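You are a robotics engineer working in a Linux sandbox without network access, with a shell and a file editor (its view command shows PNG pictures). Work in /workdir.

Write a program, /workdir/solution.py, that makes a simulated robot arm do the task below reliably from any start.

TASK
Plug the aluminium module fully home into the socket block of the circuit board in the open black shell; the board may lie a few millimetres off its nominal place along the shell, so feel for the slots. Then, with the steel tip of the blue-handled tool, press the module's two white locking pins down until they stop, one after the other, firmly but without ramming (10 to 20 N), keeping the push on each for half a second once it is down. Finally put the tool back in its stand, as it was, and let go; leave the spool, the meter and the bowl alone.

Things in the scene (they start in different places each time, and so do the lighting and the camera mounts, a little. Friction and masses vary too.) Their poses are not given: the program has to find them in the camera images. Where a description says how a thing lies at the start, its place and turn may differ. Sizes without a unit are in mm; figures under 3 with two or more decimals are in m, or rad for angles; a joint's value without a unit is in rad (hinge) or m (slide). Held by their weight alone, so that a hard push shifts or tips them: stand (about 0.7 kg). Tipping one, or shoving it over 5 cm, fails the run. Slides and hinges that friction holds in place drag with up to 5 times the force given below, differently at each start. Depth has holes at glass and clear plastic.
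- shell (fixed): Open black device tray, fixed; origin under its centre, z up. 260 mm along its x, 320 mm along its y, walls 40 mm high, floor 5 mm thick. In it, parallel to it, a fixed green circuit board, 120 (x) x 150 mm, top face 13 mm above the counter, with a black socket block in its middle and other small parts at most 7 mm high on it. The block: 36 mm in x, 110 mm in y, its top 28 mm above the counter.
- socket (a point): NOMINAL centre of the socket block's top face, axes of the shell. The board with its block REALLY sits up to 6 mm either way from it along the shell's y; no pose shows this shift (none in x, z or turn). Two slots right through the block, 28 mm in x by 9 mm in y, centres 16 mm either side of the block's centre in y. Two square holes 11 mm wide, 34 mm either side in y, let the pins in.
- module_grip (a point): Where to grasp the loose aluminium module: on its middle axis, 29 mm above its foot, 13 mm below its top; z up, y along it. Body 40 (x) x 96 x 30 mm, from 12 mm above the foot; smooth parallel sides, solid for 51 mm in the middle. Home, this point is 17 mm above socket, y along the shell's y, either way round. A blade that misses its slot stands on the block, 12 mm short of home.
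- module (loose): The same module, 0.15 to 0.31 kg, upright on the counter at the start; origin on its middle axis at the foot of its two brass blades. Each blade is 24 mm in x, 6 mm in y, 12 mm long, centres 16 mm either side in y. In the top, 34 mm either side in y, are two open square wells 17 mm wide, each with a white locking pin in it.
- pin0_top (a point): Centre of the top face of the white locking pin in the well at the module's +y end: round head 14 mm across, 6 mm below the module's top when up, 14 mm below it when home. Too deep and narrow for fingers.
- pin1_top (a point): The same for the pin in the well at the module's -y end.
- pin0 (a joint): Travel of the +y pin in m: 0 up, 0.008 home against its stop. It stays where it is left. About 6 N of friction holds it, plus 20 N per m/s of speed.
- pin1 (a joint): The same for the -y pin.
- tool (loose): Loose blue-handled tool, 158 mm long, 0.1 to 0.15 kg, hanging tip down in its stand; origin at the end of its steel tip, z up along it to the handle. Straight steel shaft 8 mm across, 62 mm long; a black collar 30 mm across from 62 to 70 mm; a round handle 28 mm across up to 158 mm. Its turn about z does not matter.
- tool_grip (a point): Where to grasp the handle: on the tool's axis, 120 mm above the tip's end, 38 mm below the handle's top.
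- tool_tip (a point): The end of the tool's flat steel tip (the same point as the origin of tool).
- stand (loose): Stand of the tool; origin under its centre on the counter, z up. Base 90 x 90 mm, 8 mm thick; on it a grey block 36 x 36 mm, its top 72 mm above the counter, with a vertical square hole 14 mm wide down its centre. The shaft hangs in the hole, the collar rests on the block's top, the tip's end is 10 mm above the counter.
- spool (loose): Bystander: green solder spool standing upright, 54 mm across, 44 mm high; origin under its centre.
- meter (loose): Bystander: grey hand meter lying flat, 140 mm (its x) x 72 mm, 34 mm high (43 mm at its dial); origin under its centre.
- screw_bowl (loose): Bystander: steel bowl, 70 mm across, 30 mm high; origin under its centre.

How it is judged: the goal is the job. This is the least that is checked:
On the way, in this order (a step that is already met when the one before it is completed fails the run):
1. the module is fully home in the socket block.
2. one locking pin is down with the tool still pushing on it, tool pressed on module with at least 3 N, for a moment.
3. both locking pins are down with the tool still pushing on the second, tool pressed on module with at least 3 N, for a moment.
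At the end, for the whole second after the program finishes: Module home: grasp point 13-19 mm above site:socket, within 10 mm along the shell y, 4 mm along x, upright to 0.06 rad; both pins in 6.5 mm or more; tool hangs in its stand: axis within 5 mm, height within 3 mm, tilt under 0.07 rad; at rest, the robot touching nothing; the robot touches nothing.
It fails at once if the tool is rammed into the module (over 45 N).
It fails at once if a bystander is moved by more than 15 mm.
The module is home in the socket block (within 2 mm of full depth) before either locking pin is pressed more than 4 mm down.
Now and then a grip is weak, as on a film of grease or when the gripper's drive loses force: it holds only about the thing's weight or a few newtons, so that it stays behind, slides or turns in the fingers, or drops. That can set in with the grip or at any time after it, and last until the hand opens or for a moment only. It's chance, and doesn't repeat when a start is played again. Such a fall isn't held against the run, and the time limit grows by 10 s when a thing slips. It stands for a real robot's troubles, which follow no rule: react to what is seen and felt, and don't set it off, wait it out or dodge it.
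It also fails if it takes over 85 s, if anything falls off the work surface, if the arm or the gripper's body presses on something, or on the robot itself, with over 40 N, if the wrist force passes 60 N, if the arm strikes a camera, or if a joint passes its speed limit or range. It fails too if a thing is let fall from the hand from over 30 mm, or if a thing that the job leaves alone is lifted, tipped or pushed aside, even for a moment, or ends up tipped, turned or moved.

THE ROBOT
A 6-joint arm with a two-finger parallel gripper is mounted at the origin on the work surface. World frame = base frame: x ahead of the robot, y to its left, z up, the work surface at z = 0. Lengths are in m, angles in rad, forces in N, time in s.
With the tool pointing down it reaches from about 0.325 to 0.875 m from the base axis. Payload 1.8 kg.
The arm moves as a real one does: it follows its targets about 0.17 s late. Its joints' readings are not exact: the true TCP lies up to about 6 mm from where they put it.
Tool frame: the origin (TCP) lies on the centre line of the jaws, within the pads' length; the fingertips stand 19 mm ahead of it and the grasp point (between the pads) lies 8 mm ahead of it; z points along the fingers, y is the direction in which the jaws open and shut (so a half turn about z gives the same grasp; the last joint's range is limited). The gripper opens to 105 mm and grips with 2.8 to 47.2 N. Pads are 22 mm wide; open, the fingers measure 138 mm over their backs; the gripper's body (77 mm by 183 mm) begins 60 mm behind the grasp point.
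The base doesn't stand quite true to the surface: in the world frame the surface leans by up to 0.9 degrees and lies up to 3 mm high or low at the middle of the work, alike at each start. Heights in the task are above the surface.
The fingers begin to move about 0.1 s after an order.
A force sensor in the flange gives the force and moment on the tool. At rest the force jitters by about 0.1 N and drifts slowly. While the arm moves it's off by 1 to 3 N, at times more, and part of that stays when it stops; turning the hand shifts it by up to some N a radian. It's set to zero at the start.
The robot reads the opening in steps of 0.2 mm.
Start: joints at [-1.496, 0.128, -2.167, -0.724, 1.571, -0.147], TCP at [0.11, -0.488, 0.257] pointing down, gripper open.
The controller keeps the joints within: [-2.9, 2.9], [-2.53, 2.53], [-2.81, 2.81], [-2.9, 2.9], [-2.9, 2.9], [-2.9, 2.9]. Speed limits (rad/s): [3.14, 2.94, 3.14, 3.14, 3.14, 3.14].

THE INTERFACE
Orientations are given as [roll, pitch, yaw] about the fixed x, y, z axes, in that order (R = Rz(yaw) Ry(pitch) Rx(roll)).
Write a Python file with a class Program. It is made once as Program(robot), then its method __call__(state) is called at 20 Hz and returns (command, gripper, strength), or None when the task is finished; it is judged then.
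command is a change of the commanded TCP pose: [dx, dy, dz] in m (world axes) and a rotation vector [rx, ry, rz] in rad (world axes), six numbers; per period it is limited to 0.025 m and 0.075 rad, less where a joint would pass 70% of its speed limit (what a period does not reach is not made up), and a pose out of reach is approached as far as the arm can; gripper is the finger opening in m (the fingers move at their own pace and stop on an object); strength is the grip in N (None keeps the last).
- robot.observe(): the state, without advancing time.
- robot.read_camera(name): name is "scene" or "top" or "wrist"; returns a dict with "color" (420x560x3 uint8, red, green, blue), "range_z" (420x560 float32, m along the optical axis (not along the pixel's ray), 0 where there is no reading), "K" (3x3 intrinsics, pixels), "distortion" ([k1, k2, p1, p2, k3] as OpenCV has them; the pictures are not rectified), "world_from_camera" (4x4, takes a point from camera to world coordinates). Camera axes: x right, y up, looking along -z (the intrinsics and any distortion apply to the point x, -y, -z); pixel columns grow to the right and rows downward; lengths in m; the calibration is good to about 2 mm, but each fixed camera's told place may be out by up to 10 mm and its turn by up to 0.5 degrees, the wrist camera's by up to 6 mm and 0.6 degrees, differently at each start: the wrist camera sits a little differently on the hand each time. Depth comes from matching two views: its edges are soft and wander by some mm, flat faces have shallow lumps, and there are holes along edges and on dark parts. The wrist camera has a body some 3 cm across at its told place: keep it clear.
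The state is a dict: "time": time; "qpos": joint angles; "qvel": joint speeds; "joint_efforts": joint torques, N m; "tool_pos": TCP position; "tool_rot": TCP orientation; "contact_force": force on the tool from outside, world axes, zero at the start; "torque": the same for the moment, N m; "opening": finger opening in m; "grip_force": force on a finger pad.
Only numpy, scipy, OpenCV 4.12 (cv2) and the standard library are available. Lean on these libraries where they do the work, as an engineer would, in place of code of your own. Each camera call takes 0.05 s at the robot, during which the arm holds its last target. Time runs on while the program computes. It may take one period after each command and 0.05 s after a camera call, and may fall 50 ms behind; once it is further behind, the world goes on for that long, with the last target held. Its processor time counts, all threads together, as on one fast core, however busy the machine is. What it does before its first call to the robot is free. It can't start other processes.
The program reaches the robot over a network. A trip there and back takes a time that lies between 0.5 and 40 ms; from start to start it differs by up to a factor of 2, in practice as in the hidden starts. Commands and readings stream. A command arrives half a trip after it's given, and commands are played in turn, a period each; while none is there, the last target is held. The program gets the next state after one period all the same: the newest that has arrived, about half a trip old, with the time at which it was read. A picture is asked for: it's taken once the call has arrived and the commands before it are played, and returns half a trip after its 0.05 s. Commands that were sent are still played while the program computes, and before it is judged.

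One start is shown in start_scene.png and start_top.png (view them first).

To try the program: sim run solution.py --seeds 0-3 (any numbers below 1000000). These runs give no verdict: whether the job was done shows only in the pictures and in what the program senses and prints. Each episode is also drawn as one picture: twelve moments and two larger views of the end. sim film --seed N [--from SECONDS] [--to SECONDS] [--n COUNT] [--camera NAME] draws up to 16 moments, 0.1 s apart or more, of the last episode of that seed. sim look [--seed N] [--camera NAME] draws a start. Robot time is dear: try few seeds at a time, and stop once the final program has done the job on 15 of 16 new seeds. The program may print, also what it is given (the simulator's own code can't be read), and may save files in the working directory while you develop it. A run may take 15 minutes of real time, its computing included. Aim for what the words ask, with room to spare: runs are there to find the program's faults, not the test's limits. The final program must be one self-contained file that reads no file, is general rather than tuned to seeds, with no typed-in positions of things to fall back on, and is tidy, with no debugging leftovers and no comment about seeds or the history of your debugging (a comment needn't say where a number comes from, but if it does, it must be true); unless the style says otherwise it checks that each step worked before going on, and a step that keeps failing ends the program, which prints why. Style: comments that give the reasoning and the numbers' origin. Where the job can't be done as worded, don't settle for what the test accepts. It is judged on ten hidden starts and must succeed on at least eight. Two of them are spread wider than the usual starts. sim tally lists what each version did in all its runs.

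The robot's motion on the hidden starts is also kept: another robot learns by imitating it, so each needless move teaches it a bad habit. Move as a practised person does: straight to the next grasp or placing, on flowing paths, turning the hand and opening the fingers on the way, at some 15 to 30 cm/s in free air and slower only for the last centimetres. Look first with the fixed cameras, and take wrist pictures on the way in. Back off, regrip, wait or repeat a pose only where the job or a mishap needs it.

```bash
cd /workdir; ls -la; sim --help; nproc; python3 -V
```

View /workdir/start_scene.png

View /workdir/start_top.png

```text
total 596
drwxr-xr-x  3 agent agent   4096 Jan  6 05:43 .
drwxr-xr-x 23 root  root    4096 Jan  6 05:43 ..
drwxr-xr-x  2 agent agent   4096 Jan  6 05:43 pics
-rw-r--r--  1 agent agent 290757 Jan  1  1970 start_scene.png
-rw-r--r--  1 agent agent 305737 Jan  1  1970 start_top.png
usage: sim [-h] {run,look,film,tally} ...

positional arguments:
  {run,look,film,tally}

options:
  -h, --help            show this help message and exit
4
Python 3.13.15
```

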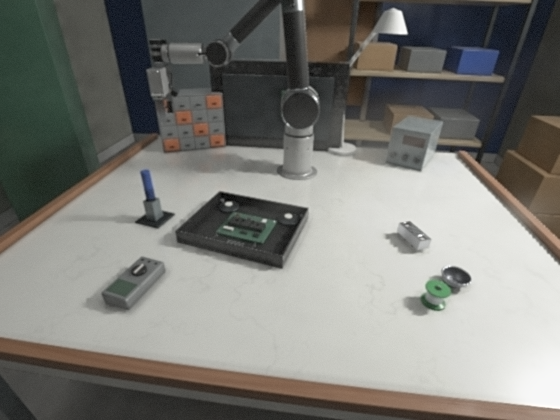

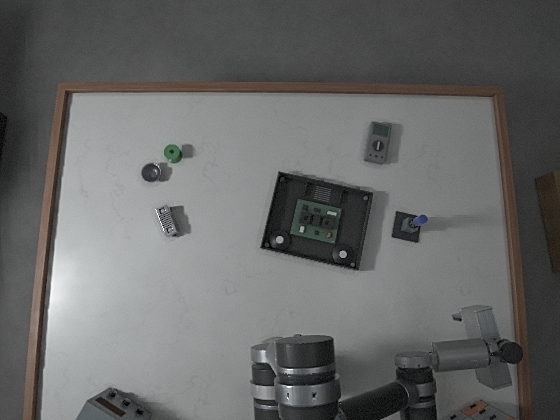

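```bash
cd /workdir; for c in run look film tally; do sim $c --help; done; ls pics; sim tally; python3 -c "import numpy,scipy,cv2;print(numpy.__version__,scipy.__version__,cv2.__version__)"; python3 -c "import matplotlib"
```

```text
usage: sim run [-h] [--seeds SEEDS] [--film] program

positional arguments:
  program

options:
  -h, --help     show this help message and exit
  --seeds SEEDS
  --film
usage: sim look [-h] [--seed SEED] [--camera CAMERA]

options:
  -h, --help       show this help message and exit
  --seed SEED
  --camera CAMERA
usage: sim film [-h] [--seed SEED] [--from START] [--to STOP] [--n N]
                [--camera CAMERA]

options:
  -h, --help       show this help message and exit
  --seed SEED
  --from START
  --to STOP
  --n N
  --camera CAMERA
usage: sim tally [-h] [program]

positional arguments:
  program

options:
  -h, --help  show this help message and exit
no runs yet
2.3.5 1.16.1 4.12.0
Traceback (most recent call last):
  File "<string>", line 1, in <module>
    import matplotlib
ModuleNotFoundError: No module named 'matplotlib'
```

```bash
cd /workdir; mkdir -p dev data; cat > dev/cap.py <<'E'
import numpy as np, pickle, os, time
class Program:
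    def __init__(s, robot):
        s.r=robot
    def __call__(s, st):
        d={n:s.r.read_camera(n) for n in ("scene","top","wrist")}
        d['state']=st
        n=len([f for f in os.listdir('/workdir/data') if f.startswith('start')])
        pickle.dump(d,open('/workdir/data/start%02d_%d.pkl'%(n,os.getpid()),'wb'))
        print(n,st)
        for k in ("scene","top","wrist"): print(k,d[k]['K'].round(1).tolist(),d[k]['distortion'],d[k]['world_from_camera'].round(4).tolist())
        return None
E
time sim run dev/cap.py --seeds 0-1; ls data pics
```

```text
seed 0: ran (1.55 s)
  peaks (forces smoothed over 0.04 s; joint_speed as a share of its limit): {'wrist_N': 0.02, 'joint_speed': 0.0}
  printed:
    0 {'time': 0.0, 'qpos': array([-1.49572219,  0.12879655, -2.16786583, -0.72373581,  1.57079674,
           -0.14673819]), 'qvel': array([ 0.00183917, -0.00119482, -0.00422266, -0.00200189, -0.00345279,
           -0.0002619 ]), 'joint_efforts': array([ 2.45895585e-01, -1.65537788e+01,  1.27112205e+01, -3.33769416e+00,
           -3.72043974e-03,  1.97505428e-02]), 'tool_pos': array([ 0.10995376, -0.48722926,  0.25659839]), 'tool_rot': array([-3.14128078e+00,  2.10728398e-03, -1.34898368e+00]), 'contact_force': array([0., 0., 0.]), 'torque': array([-6.93017145e-05, -9.75097264e-04,  5.89846476e-04]), 'grip_force': 0.0, 'opening': 0.105324}
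    scene [[312.8, 0.0, 276.3], [0.0, 312.8, 212.7], [0.0, 0.0, 1.0]] [-0.03268209  0.          0.          0.          0.        ] [[-0.0715, -0.5362, 0.841, 1.2258], [0.9974, -0.0428, 0.0576, 0.0409], [0.0051, 0.843, 0.5379, 0.5552], [0.0, 0.0, 0.0, 1.0]]
    top [[422.1, 0.0, 278.7], [0.0, 422.1, 202.6], [0.0, 0.0, 1.0]] [-0.07898745  0.          0.          0.          0.        ] [[-0.025, 0.9774, -0.2101, 0.248], [-0.9997, -0.0239, 0.0079, -0.0128], [0.0027, 0.2102, 0.9777, 1.3839], [0.0, 0.0, 0.0, 1.0]]
    wrist [[326.5, 0.0, 281.9], [0.0, 326.5, 210.2], [0.0, 0.0, 1.0]] [0.01881055 0.         0.         0.         0.        ] [[-0.9756, 0.2097, 0.0658, 0.1144], [-0.2198, -0.9304, -0.2932, -0.5701], [-0.0003, -0.3005, 0.9538, 0.3919], [0.0, 0.0, 0.0, 1.0]]
seed 1: ran (1.56 s)
  peaks (forces smoothed over 0.04 s; joint_speed as a share of its limit): {'wrist_N': 0.02, 'joint_speed': 0.0}
  printed:
    1 {'time': 0.0, 'qpos': array([-1.49570424,  0.128813  , -2.16789086, -0.72375368,  1.57080181,
           -0.14669071]), 'qvel': array([-0.00068682,  0.00058583, -0.00368391, -0.00063366,  0.00357625,
            0.00292532]), 'joint_efforts': array([  0.25660405, -16.61853282,  12.73566089,  -3.3303607 ,
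             0.0508475 ,   0.04598335]), 'tool_pos': array([ 0.10996297, -0.48722014,  0.25658279]), 'tool_rot': array([-3.14127241e+00,  2.12992006e-03, -1.34901320e+00]), 'contact_force': array([0., 0., 0.]), 'torque': array([0.01130193, 0.00753419, 0.00425869]), 'grip_force': 0.0, 'opening': 0.105324}
    scene [[312.8, 0.0, 276.3], [0.0, 312.8, 212.7], [0.0, 0.0, 1.0]] [-0.03268209  0.          0.          0.          0.        ] [[-0.0313, -0.5121, 0.8584, 1.2299], [0.9995, -0.0206, 0.0242, 0.0205], [0.0053, 0.8587, 0.5125, 0.513], [0.0, 0.0, 0.0, 1.0]]
    top [[422.1, 0.0, 278.7], [0.0, 422.1, 202.6], [0.0, 0.0, 1.0]] [-0.07898745  0.          0.          0.          0.        ] [[-0.0364, 0.9755, -0.2169, 0.2257], [-0.9993, -0.0371, 0.0011, -0.0006], [-0.007, 0.2168, 0.9762, 1.402], [0.0, 0.0, 0.0, 1.0]]
    wrist [[326.5, 0.0, 281.9], [0.0, 326.5, 210.2], [0.0, 0.0, 1.0]] [0.01881055 0.         0.         0.         0.        ] [[-0.9756, 0.2097, 0.0658, 0.1144], [-0.2198, -0.9304, -0.2932, -0.5701], [-0.0003, -0.3005, 0.9538, 0.3919], [0.0, 0.0, 0.0, 1.0]]
2 run
data:
start00_891.pkl
start01_892.pkl

pics:

real	0m2.587s
user	0m0.023s
sys	0m0.004s
```

```bash
cd /workdir; sim run dev/cap.py --seeds 2-19 | grep seed; ls pics . ; cat > dev/v.py <<'E'
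import pickle,glob,cv2,numpy as np
fs=sorted(glob.glob('data/start*'))
ims=[pickle.load(open(f,'rb'))['top']['color'][50:350,20:540,::-1] for f in fs]
cv2.imwrite('pics/tops.png',np.vstack([np.hstack(ims[i:i+4]) for i in range(0,20,4)]))
d=pickle.load(open(fs[0],'rb'))
def hm(c):
    K=c['K'];z=c['range_z'];v,u=np.mgrid[:420,:560]
    n=cv2.undistortPoints(np.stack([u,v],-1).reshape(-1,1,2).astype(np.float32),K,np.array(c['distortion'])).reshape(420,560,2)
    P=np.stack([n[...,0]*z,-n[...,1]*z,-z],-1)@c['world_from_camera'][:3,:3].T+c['world_from_camera'][:3,3]
    h=cv2.applyColorMap(np.clip((P[...,2]+.02)/.1*255,0,255).astype(np.uint8),cv2.COLORMAP_TURBO);h[z==0]=0
    return h
cv2.imwrite('pics/d.png',np.vstack([np.hstack([d[k]['color'][...,::-1] for k in ('scene','top','wrist')]),np.hstack([hm(d[k]) for k in ('scene','top','wrist')])]))
E
python3 dev/v.py
```

View /workdir/pics/tops.png

View /workdir/pics/d.png

```text
seed 2: ran (1.57 s)
seed 3: ran (1.56 s)
seed 4: ran (1.57 s)
seed 5: ran (1.57 s)
seed 6: ran (1.52 s)
seed 7: ran (1.53 s)
seed 8: ran (1.53 s)
seed 9: ran (1.57 s)
seed 10: ran (1.55 s)
seed 11: ran (1.57 s)
seed 12: ran (1.52 s)
seed 13: ran (1.52 s)
seed 14: ran (1.56 s)
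seed 15: ran (1.54 s)
seed 16: ran (1.57 s)
seed 17: ran (1.57 s)
seed 18: ran (1.52 s)
seed 19: ran (1.53 s)
.:
data
dev
pics
start_scene.png
start_top.png

pics:
```

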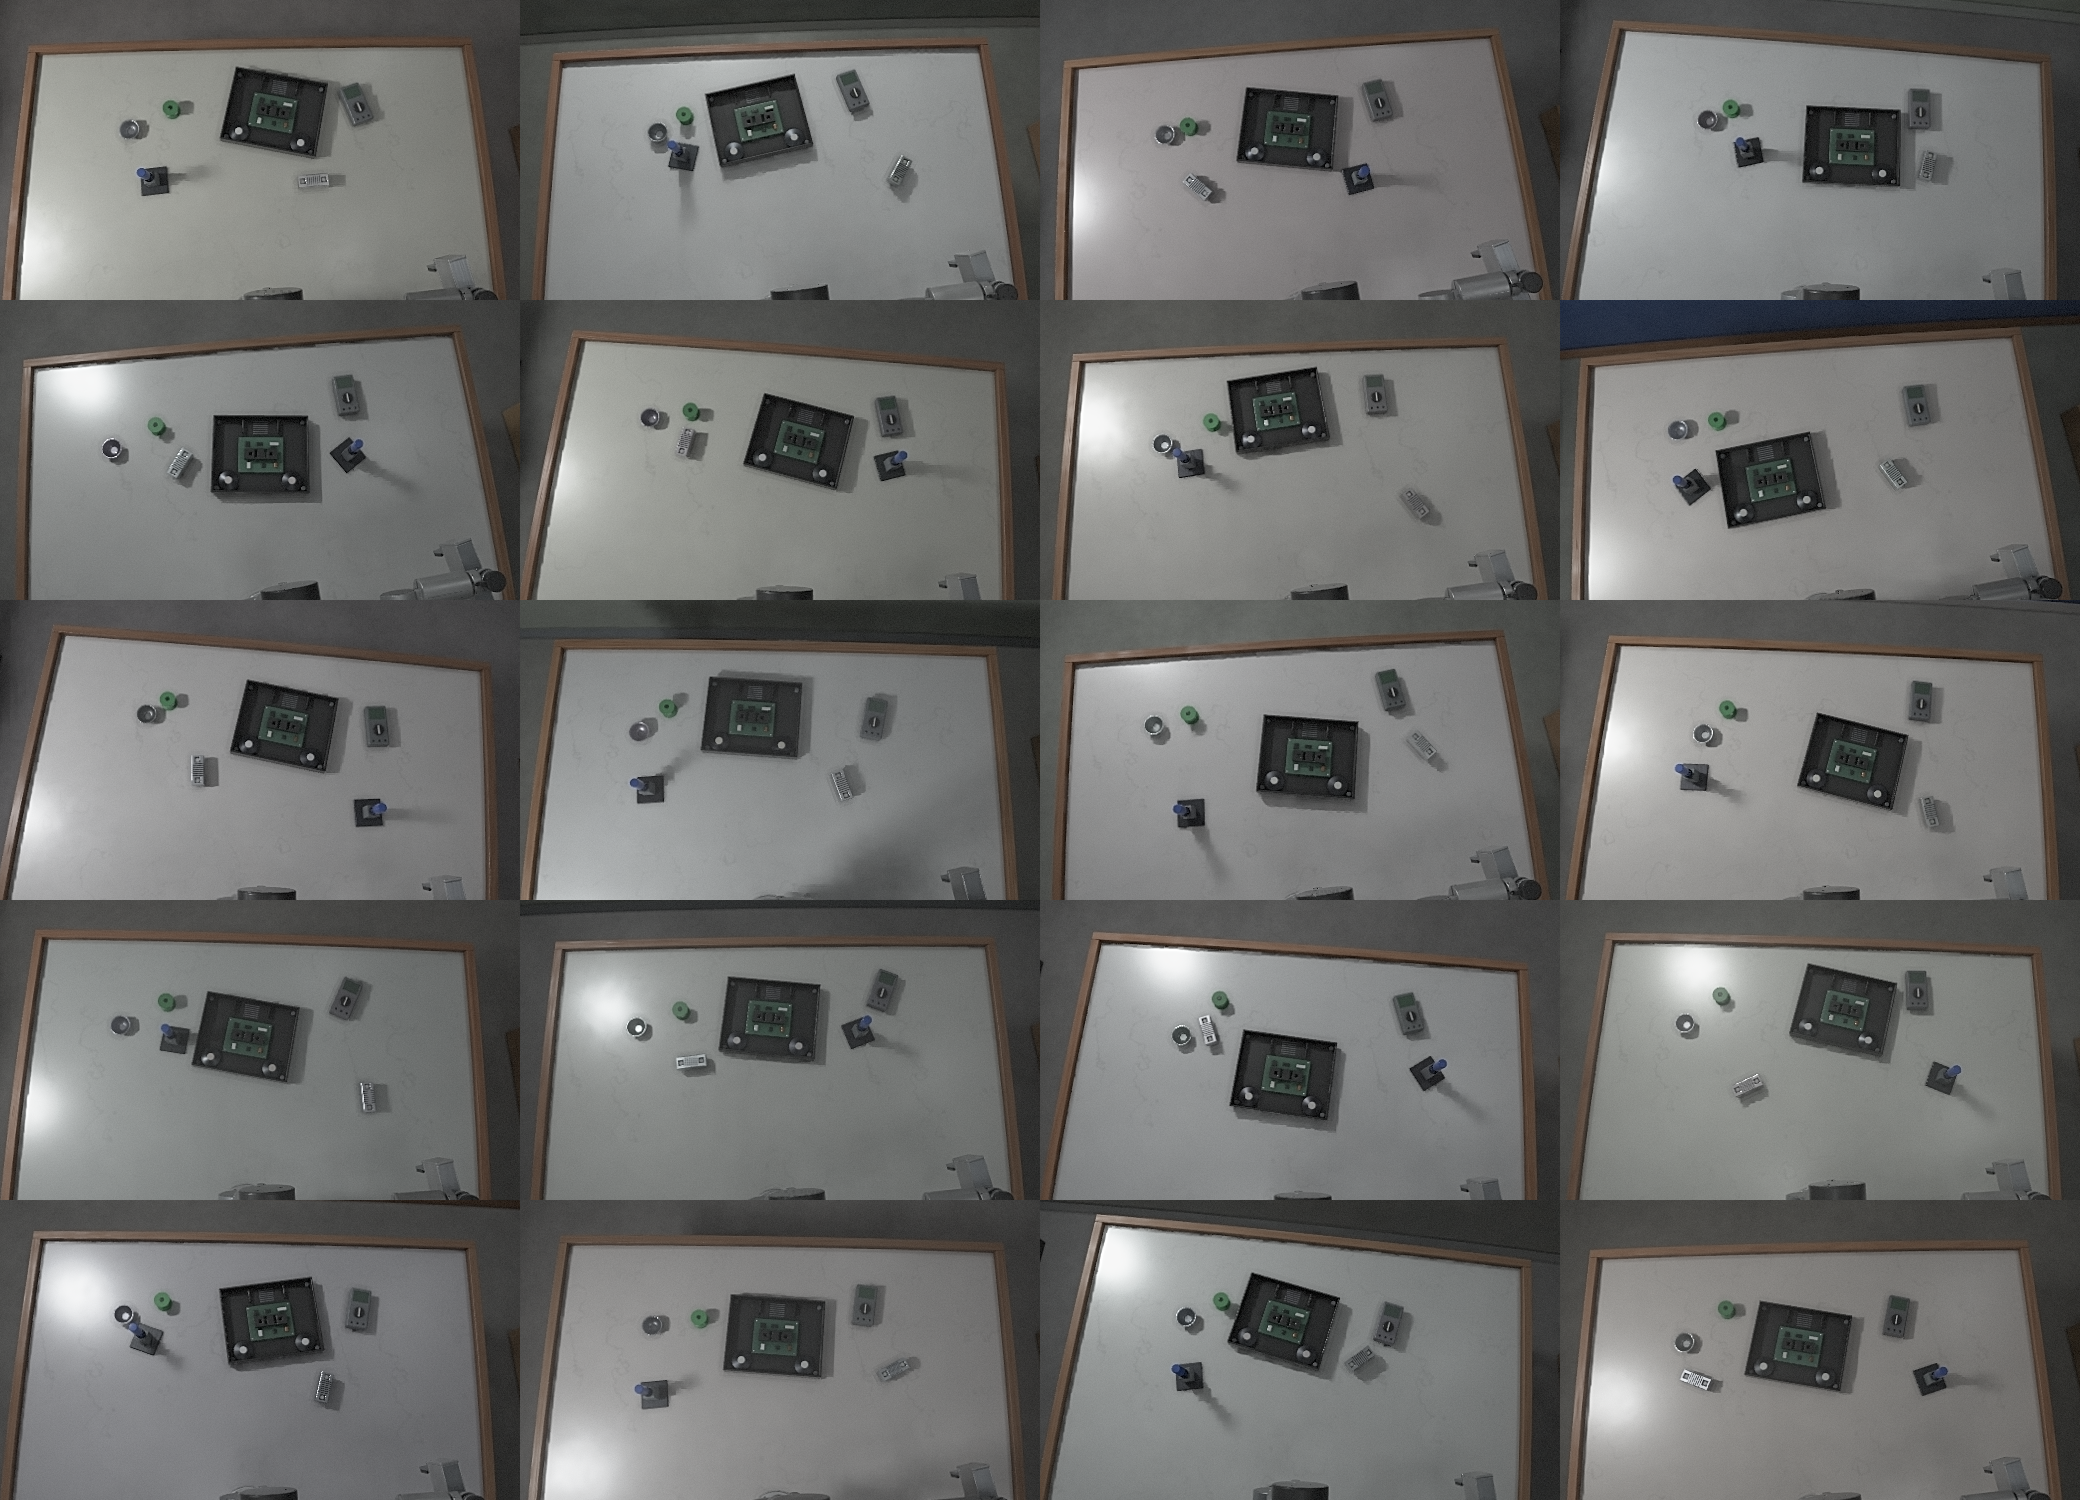

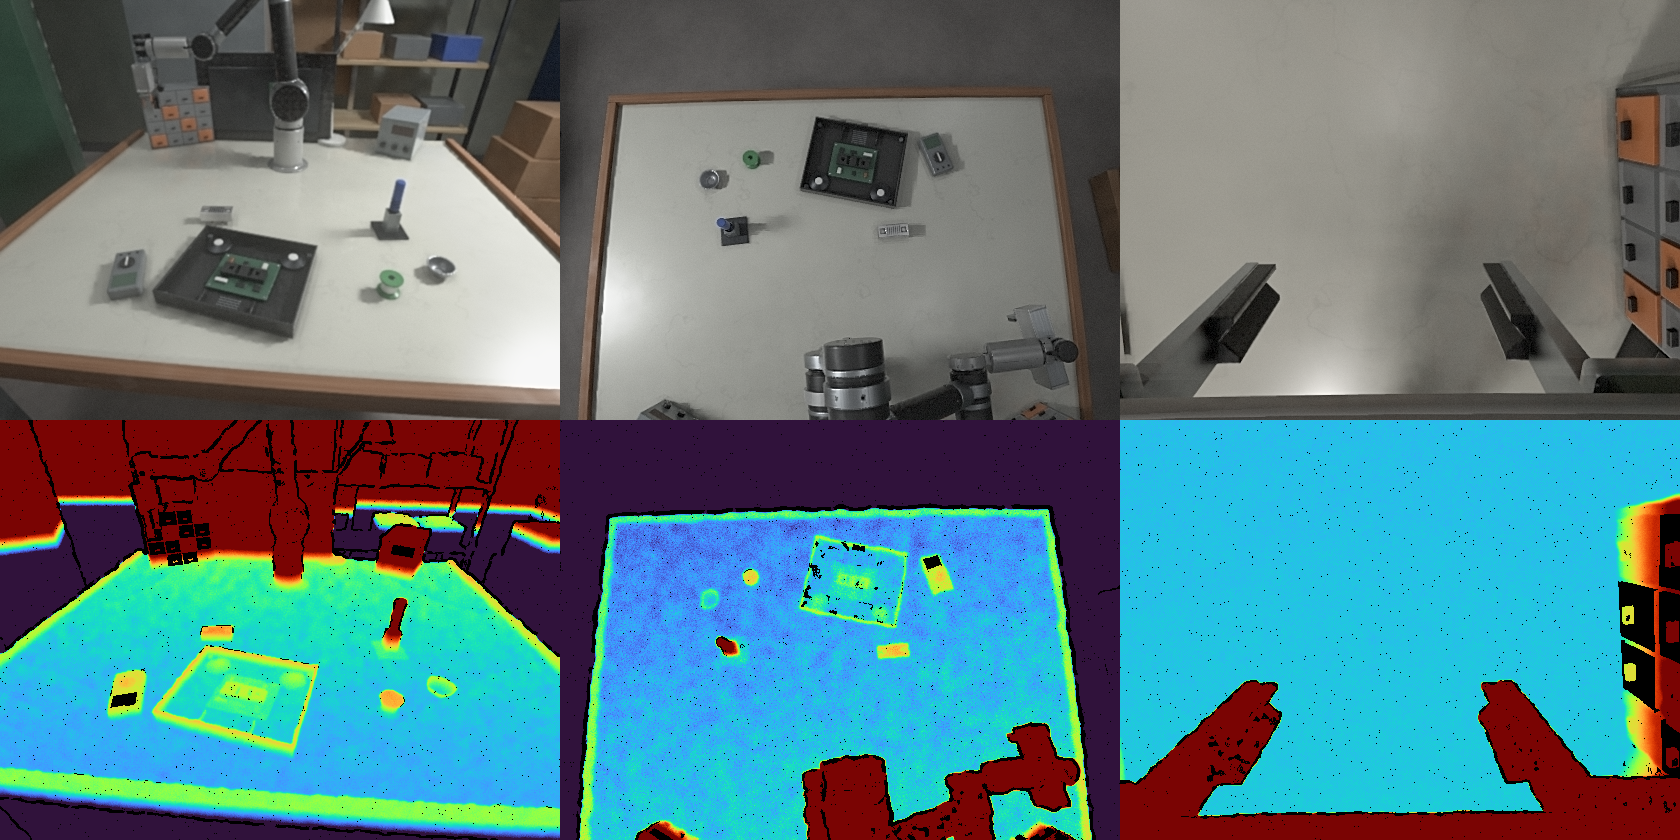

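```bash
cd /workdir; cat > dev/a.py <<'E'
import pickle,glob,cv2,numpy as np
from scipy.spatial.transform import Rotation as Ro
np.set_printoptions(precision=4,suppress=True,linewidth=200)
fs=sorted(glob.glob('data/start*'))
def cloud(c):
    K=c['K'];z=c['range_z'];v,u=np.mgrid[:420,:560]
    n=cv2.undistortPoints(np.stack([u,v],-1).reshape(-1,1,2).astype(np.float32),K,np.array(c['distortion'])).reshape(420,560,2)
    return np.stack([n[...,0]*z,-n[...,1]*z,-z],-1)@c['world_from_camera'][:3,:3].T+c['world_from_camera'][:3,3]
A=[];W=[]
for f in fs:
    d=pickle.load(open(f,'rb'));row=[]
    for k in ('scene','top','wrist'):
        P=cloud(d[k])[d[k]['range_z']>0]
        P=P[(abs(P[:,2])<.03)&((k=='wrist')|((P[:,0]>.2)&(P[:,0]<.85)&(abs(P[:,1])<.55)))]
        c0=(.11,-.5) if k=='wrist' else (.55,0)
        M=np.c_[P[:,:2]-c0,np.ones(len(P))];m=np.ones(len(P),bool)
        for t in (.015,.008,.005,.005):
            p=np.linalg.lstsq(M[m],P[m,2],rcond=None)[0];r=P[:,2]-M@p;m=abs(r)<t
        row+=[*np.degrees(p[:2]),p[2]*1e3,r[m].std()*1e3]
    A.append(row);print(np.round(row,2))
    st=d['state'];R=Ro.from_euler('xyz',st['tool_rot']).as_matrix();T=d['wrist']['world_from_camera']
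    W.append(d['wrist']['color'][240:420,:,::-1])
print(np.mean(A,0),np.std(A,0))
print(R.T@T[:3,:3],R.T@(T[:3,3]-st['tool_pos']),d['wrist']['K'])
cv2.imwrite('pics/w.png',np.vstack([np.hstack(W[i:i+3]) for i in range(0,18,3)]))
cv2.imwrite('pics/w2.png',np.vstack([cv2.resize(np.hstack([w[:130,60:200],w[:130,340:480]]),None,fx=5,fy=5,interpolation=cv2.INTER_CUBIC) for w in W[:2]]))
E
python3 dev/a.py
```

View /workdir/pics/w.png

View /workdir/pics/w2.png

```text
[-0.97  0.04  8.62  1.77 -0.57 -0.24  2.11  2.54 -0.07  0.24  6.47  0.83]
[-0.56 -0.01 -4.95  1.76 -0.59  0.16 -2.09  2.55 -0.41  0.21  3.9   0.83]
[-0.66  0.17 -6.36  1.69 -0.29 -0.2   7.83  2.55 -0.79 -0.04  3.9   0.84]
[-0.59 -0.46 -3.96  1.68 -0.63 -0.61  1.01  2.54 -0.29  0.24  4.96  0.84]
[-0.93 -0.49  0.53  1.65 -0.62 -0.23 -6.64  2.54 -0.57  0.01  1.09  0.84]
[ -0.95  -0.27   6.52   1.73  -0.68  -0.27 -11.18   2.55  -0.43   0.23  -1.35   0.84]
[-0.46  0.11 -0.12  1.86 -0.36 -0.33  1.    2.56 -0.54 -0.34  4.88  0.84]
[-0.44 -0.62 -6.17  1.6  -0.57 -0.24  1.24  2.54 -0.84  0.07  4.69  0.83]
[-0.95 -0.17  0.17  1.64 -0.08 -0.39 -3.57  2.53 -0.69  0.34  5.32  0.84]
[-0.43 -0.21  1.83  1.79 -0.37 -0.65  2.    2.54 -0.37  0.25  7.1   0.83]
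[ -0.36  -0.54 -10.75   1.63  -0.28   0.03  -3.16   2.54  -0.27   0.17   8.05   0.83]
[-0.92 -0.41 -0.96  1.61 -0.87 -0.34 -2.77  2.55 -1.02  0.03  2.02  0.85]
[-0.45 -0.07 -2.62  1.61 -0.59  0.09 -5.47  2.55 -0.23  0.1   1.72  0.84]
[-0.37 -0.39  0.02  1.76 -0.06 -0.2  12.66  2.55 -0.73 -0.34  4.13  0.84]
[-0.72  0.05 -9.95  1.64 -0.55 -0.6   0.29  2.55 -0.73  0.15  5.78  0.83]
[-0.52  0.03 -8.69  1.76 -0.75 -0.14  3.56  2.56 -0.41  0.6   6.19  0.84]
[-0.6   0.12 -2.11  1.72 -0.56 -0.39  7.36  2.53 -0.25 -0.02  3.96  0.84]
[-0.52 -0.29 -1.71  1.69 -0.77 -0.09 -5.64  2.56 -0.78 -0.03  7.13  0.83]
[-0.44 -0.05 -8.4   1.7  -0.51  0.01 -4.13  2.55 -0.54  0.03  6.05  0.83]
[-0.96 -0.26  0.01  1.65 -0.46 -0.1  -9.78  2.55 -0.43 -0.33  4.18  0.84]
[-0.641  -0.1846 -2.4538  1.6959 -0.5073 -0.2371 -0.769   2.5461 -0.5181  0.078   4.5077  0.8368] [0.2195 0.2368 4.9741 0.0686 0.2084 0.2184 5.7755 0.0093 0.2393 0.228  2.2272 0.0042]
[[-0.0002  0.9544  0.2985]
 [ 1.      0.0002  0.    ]
 [-0.0001  0.2985 -0.9544]] [ 0.0815  0.0139 -0.1355] [[326.5309   0.     281.9179]
 [  0.     326.5309 210.2307]
 [  0.       0.       1.    ]]
```

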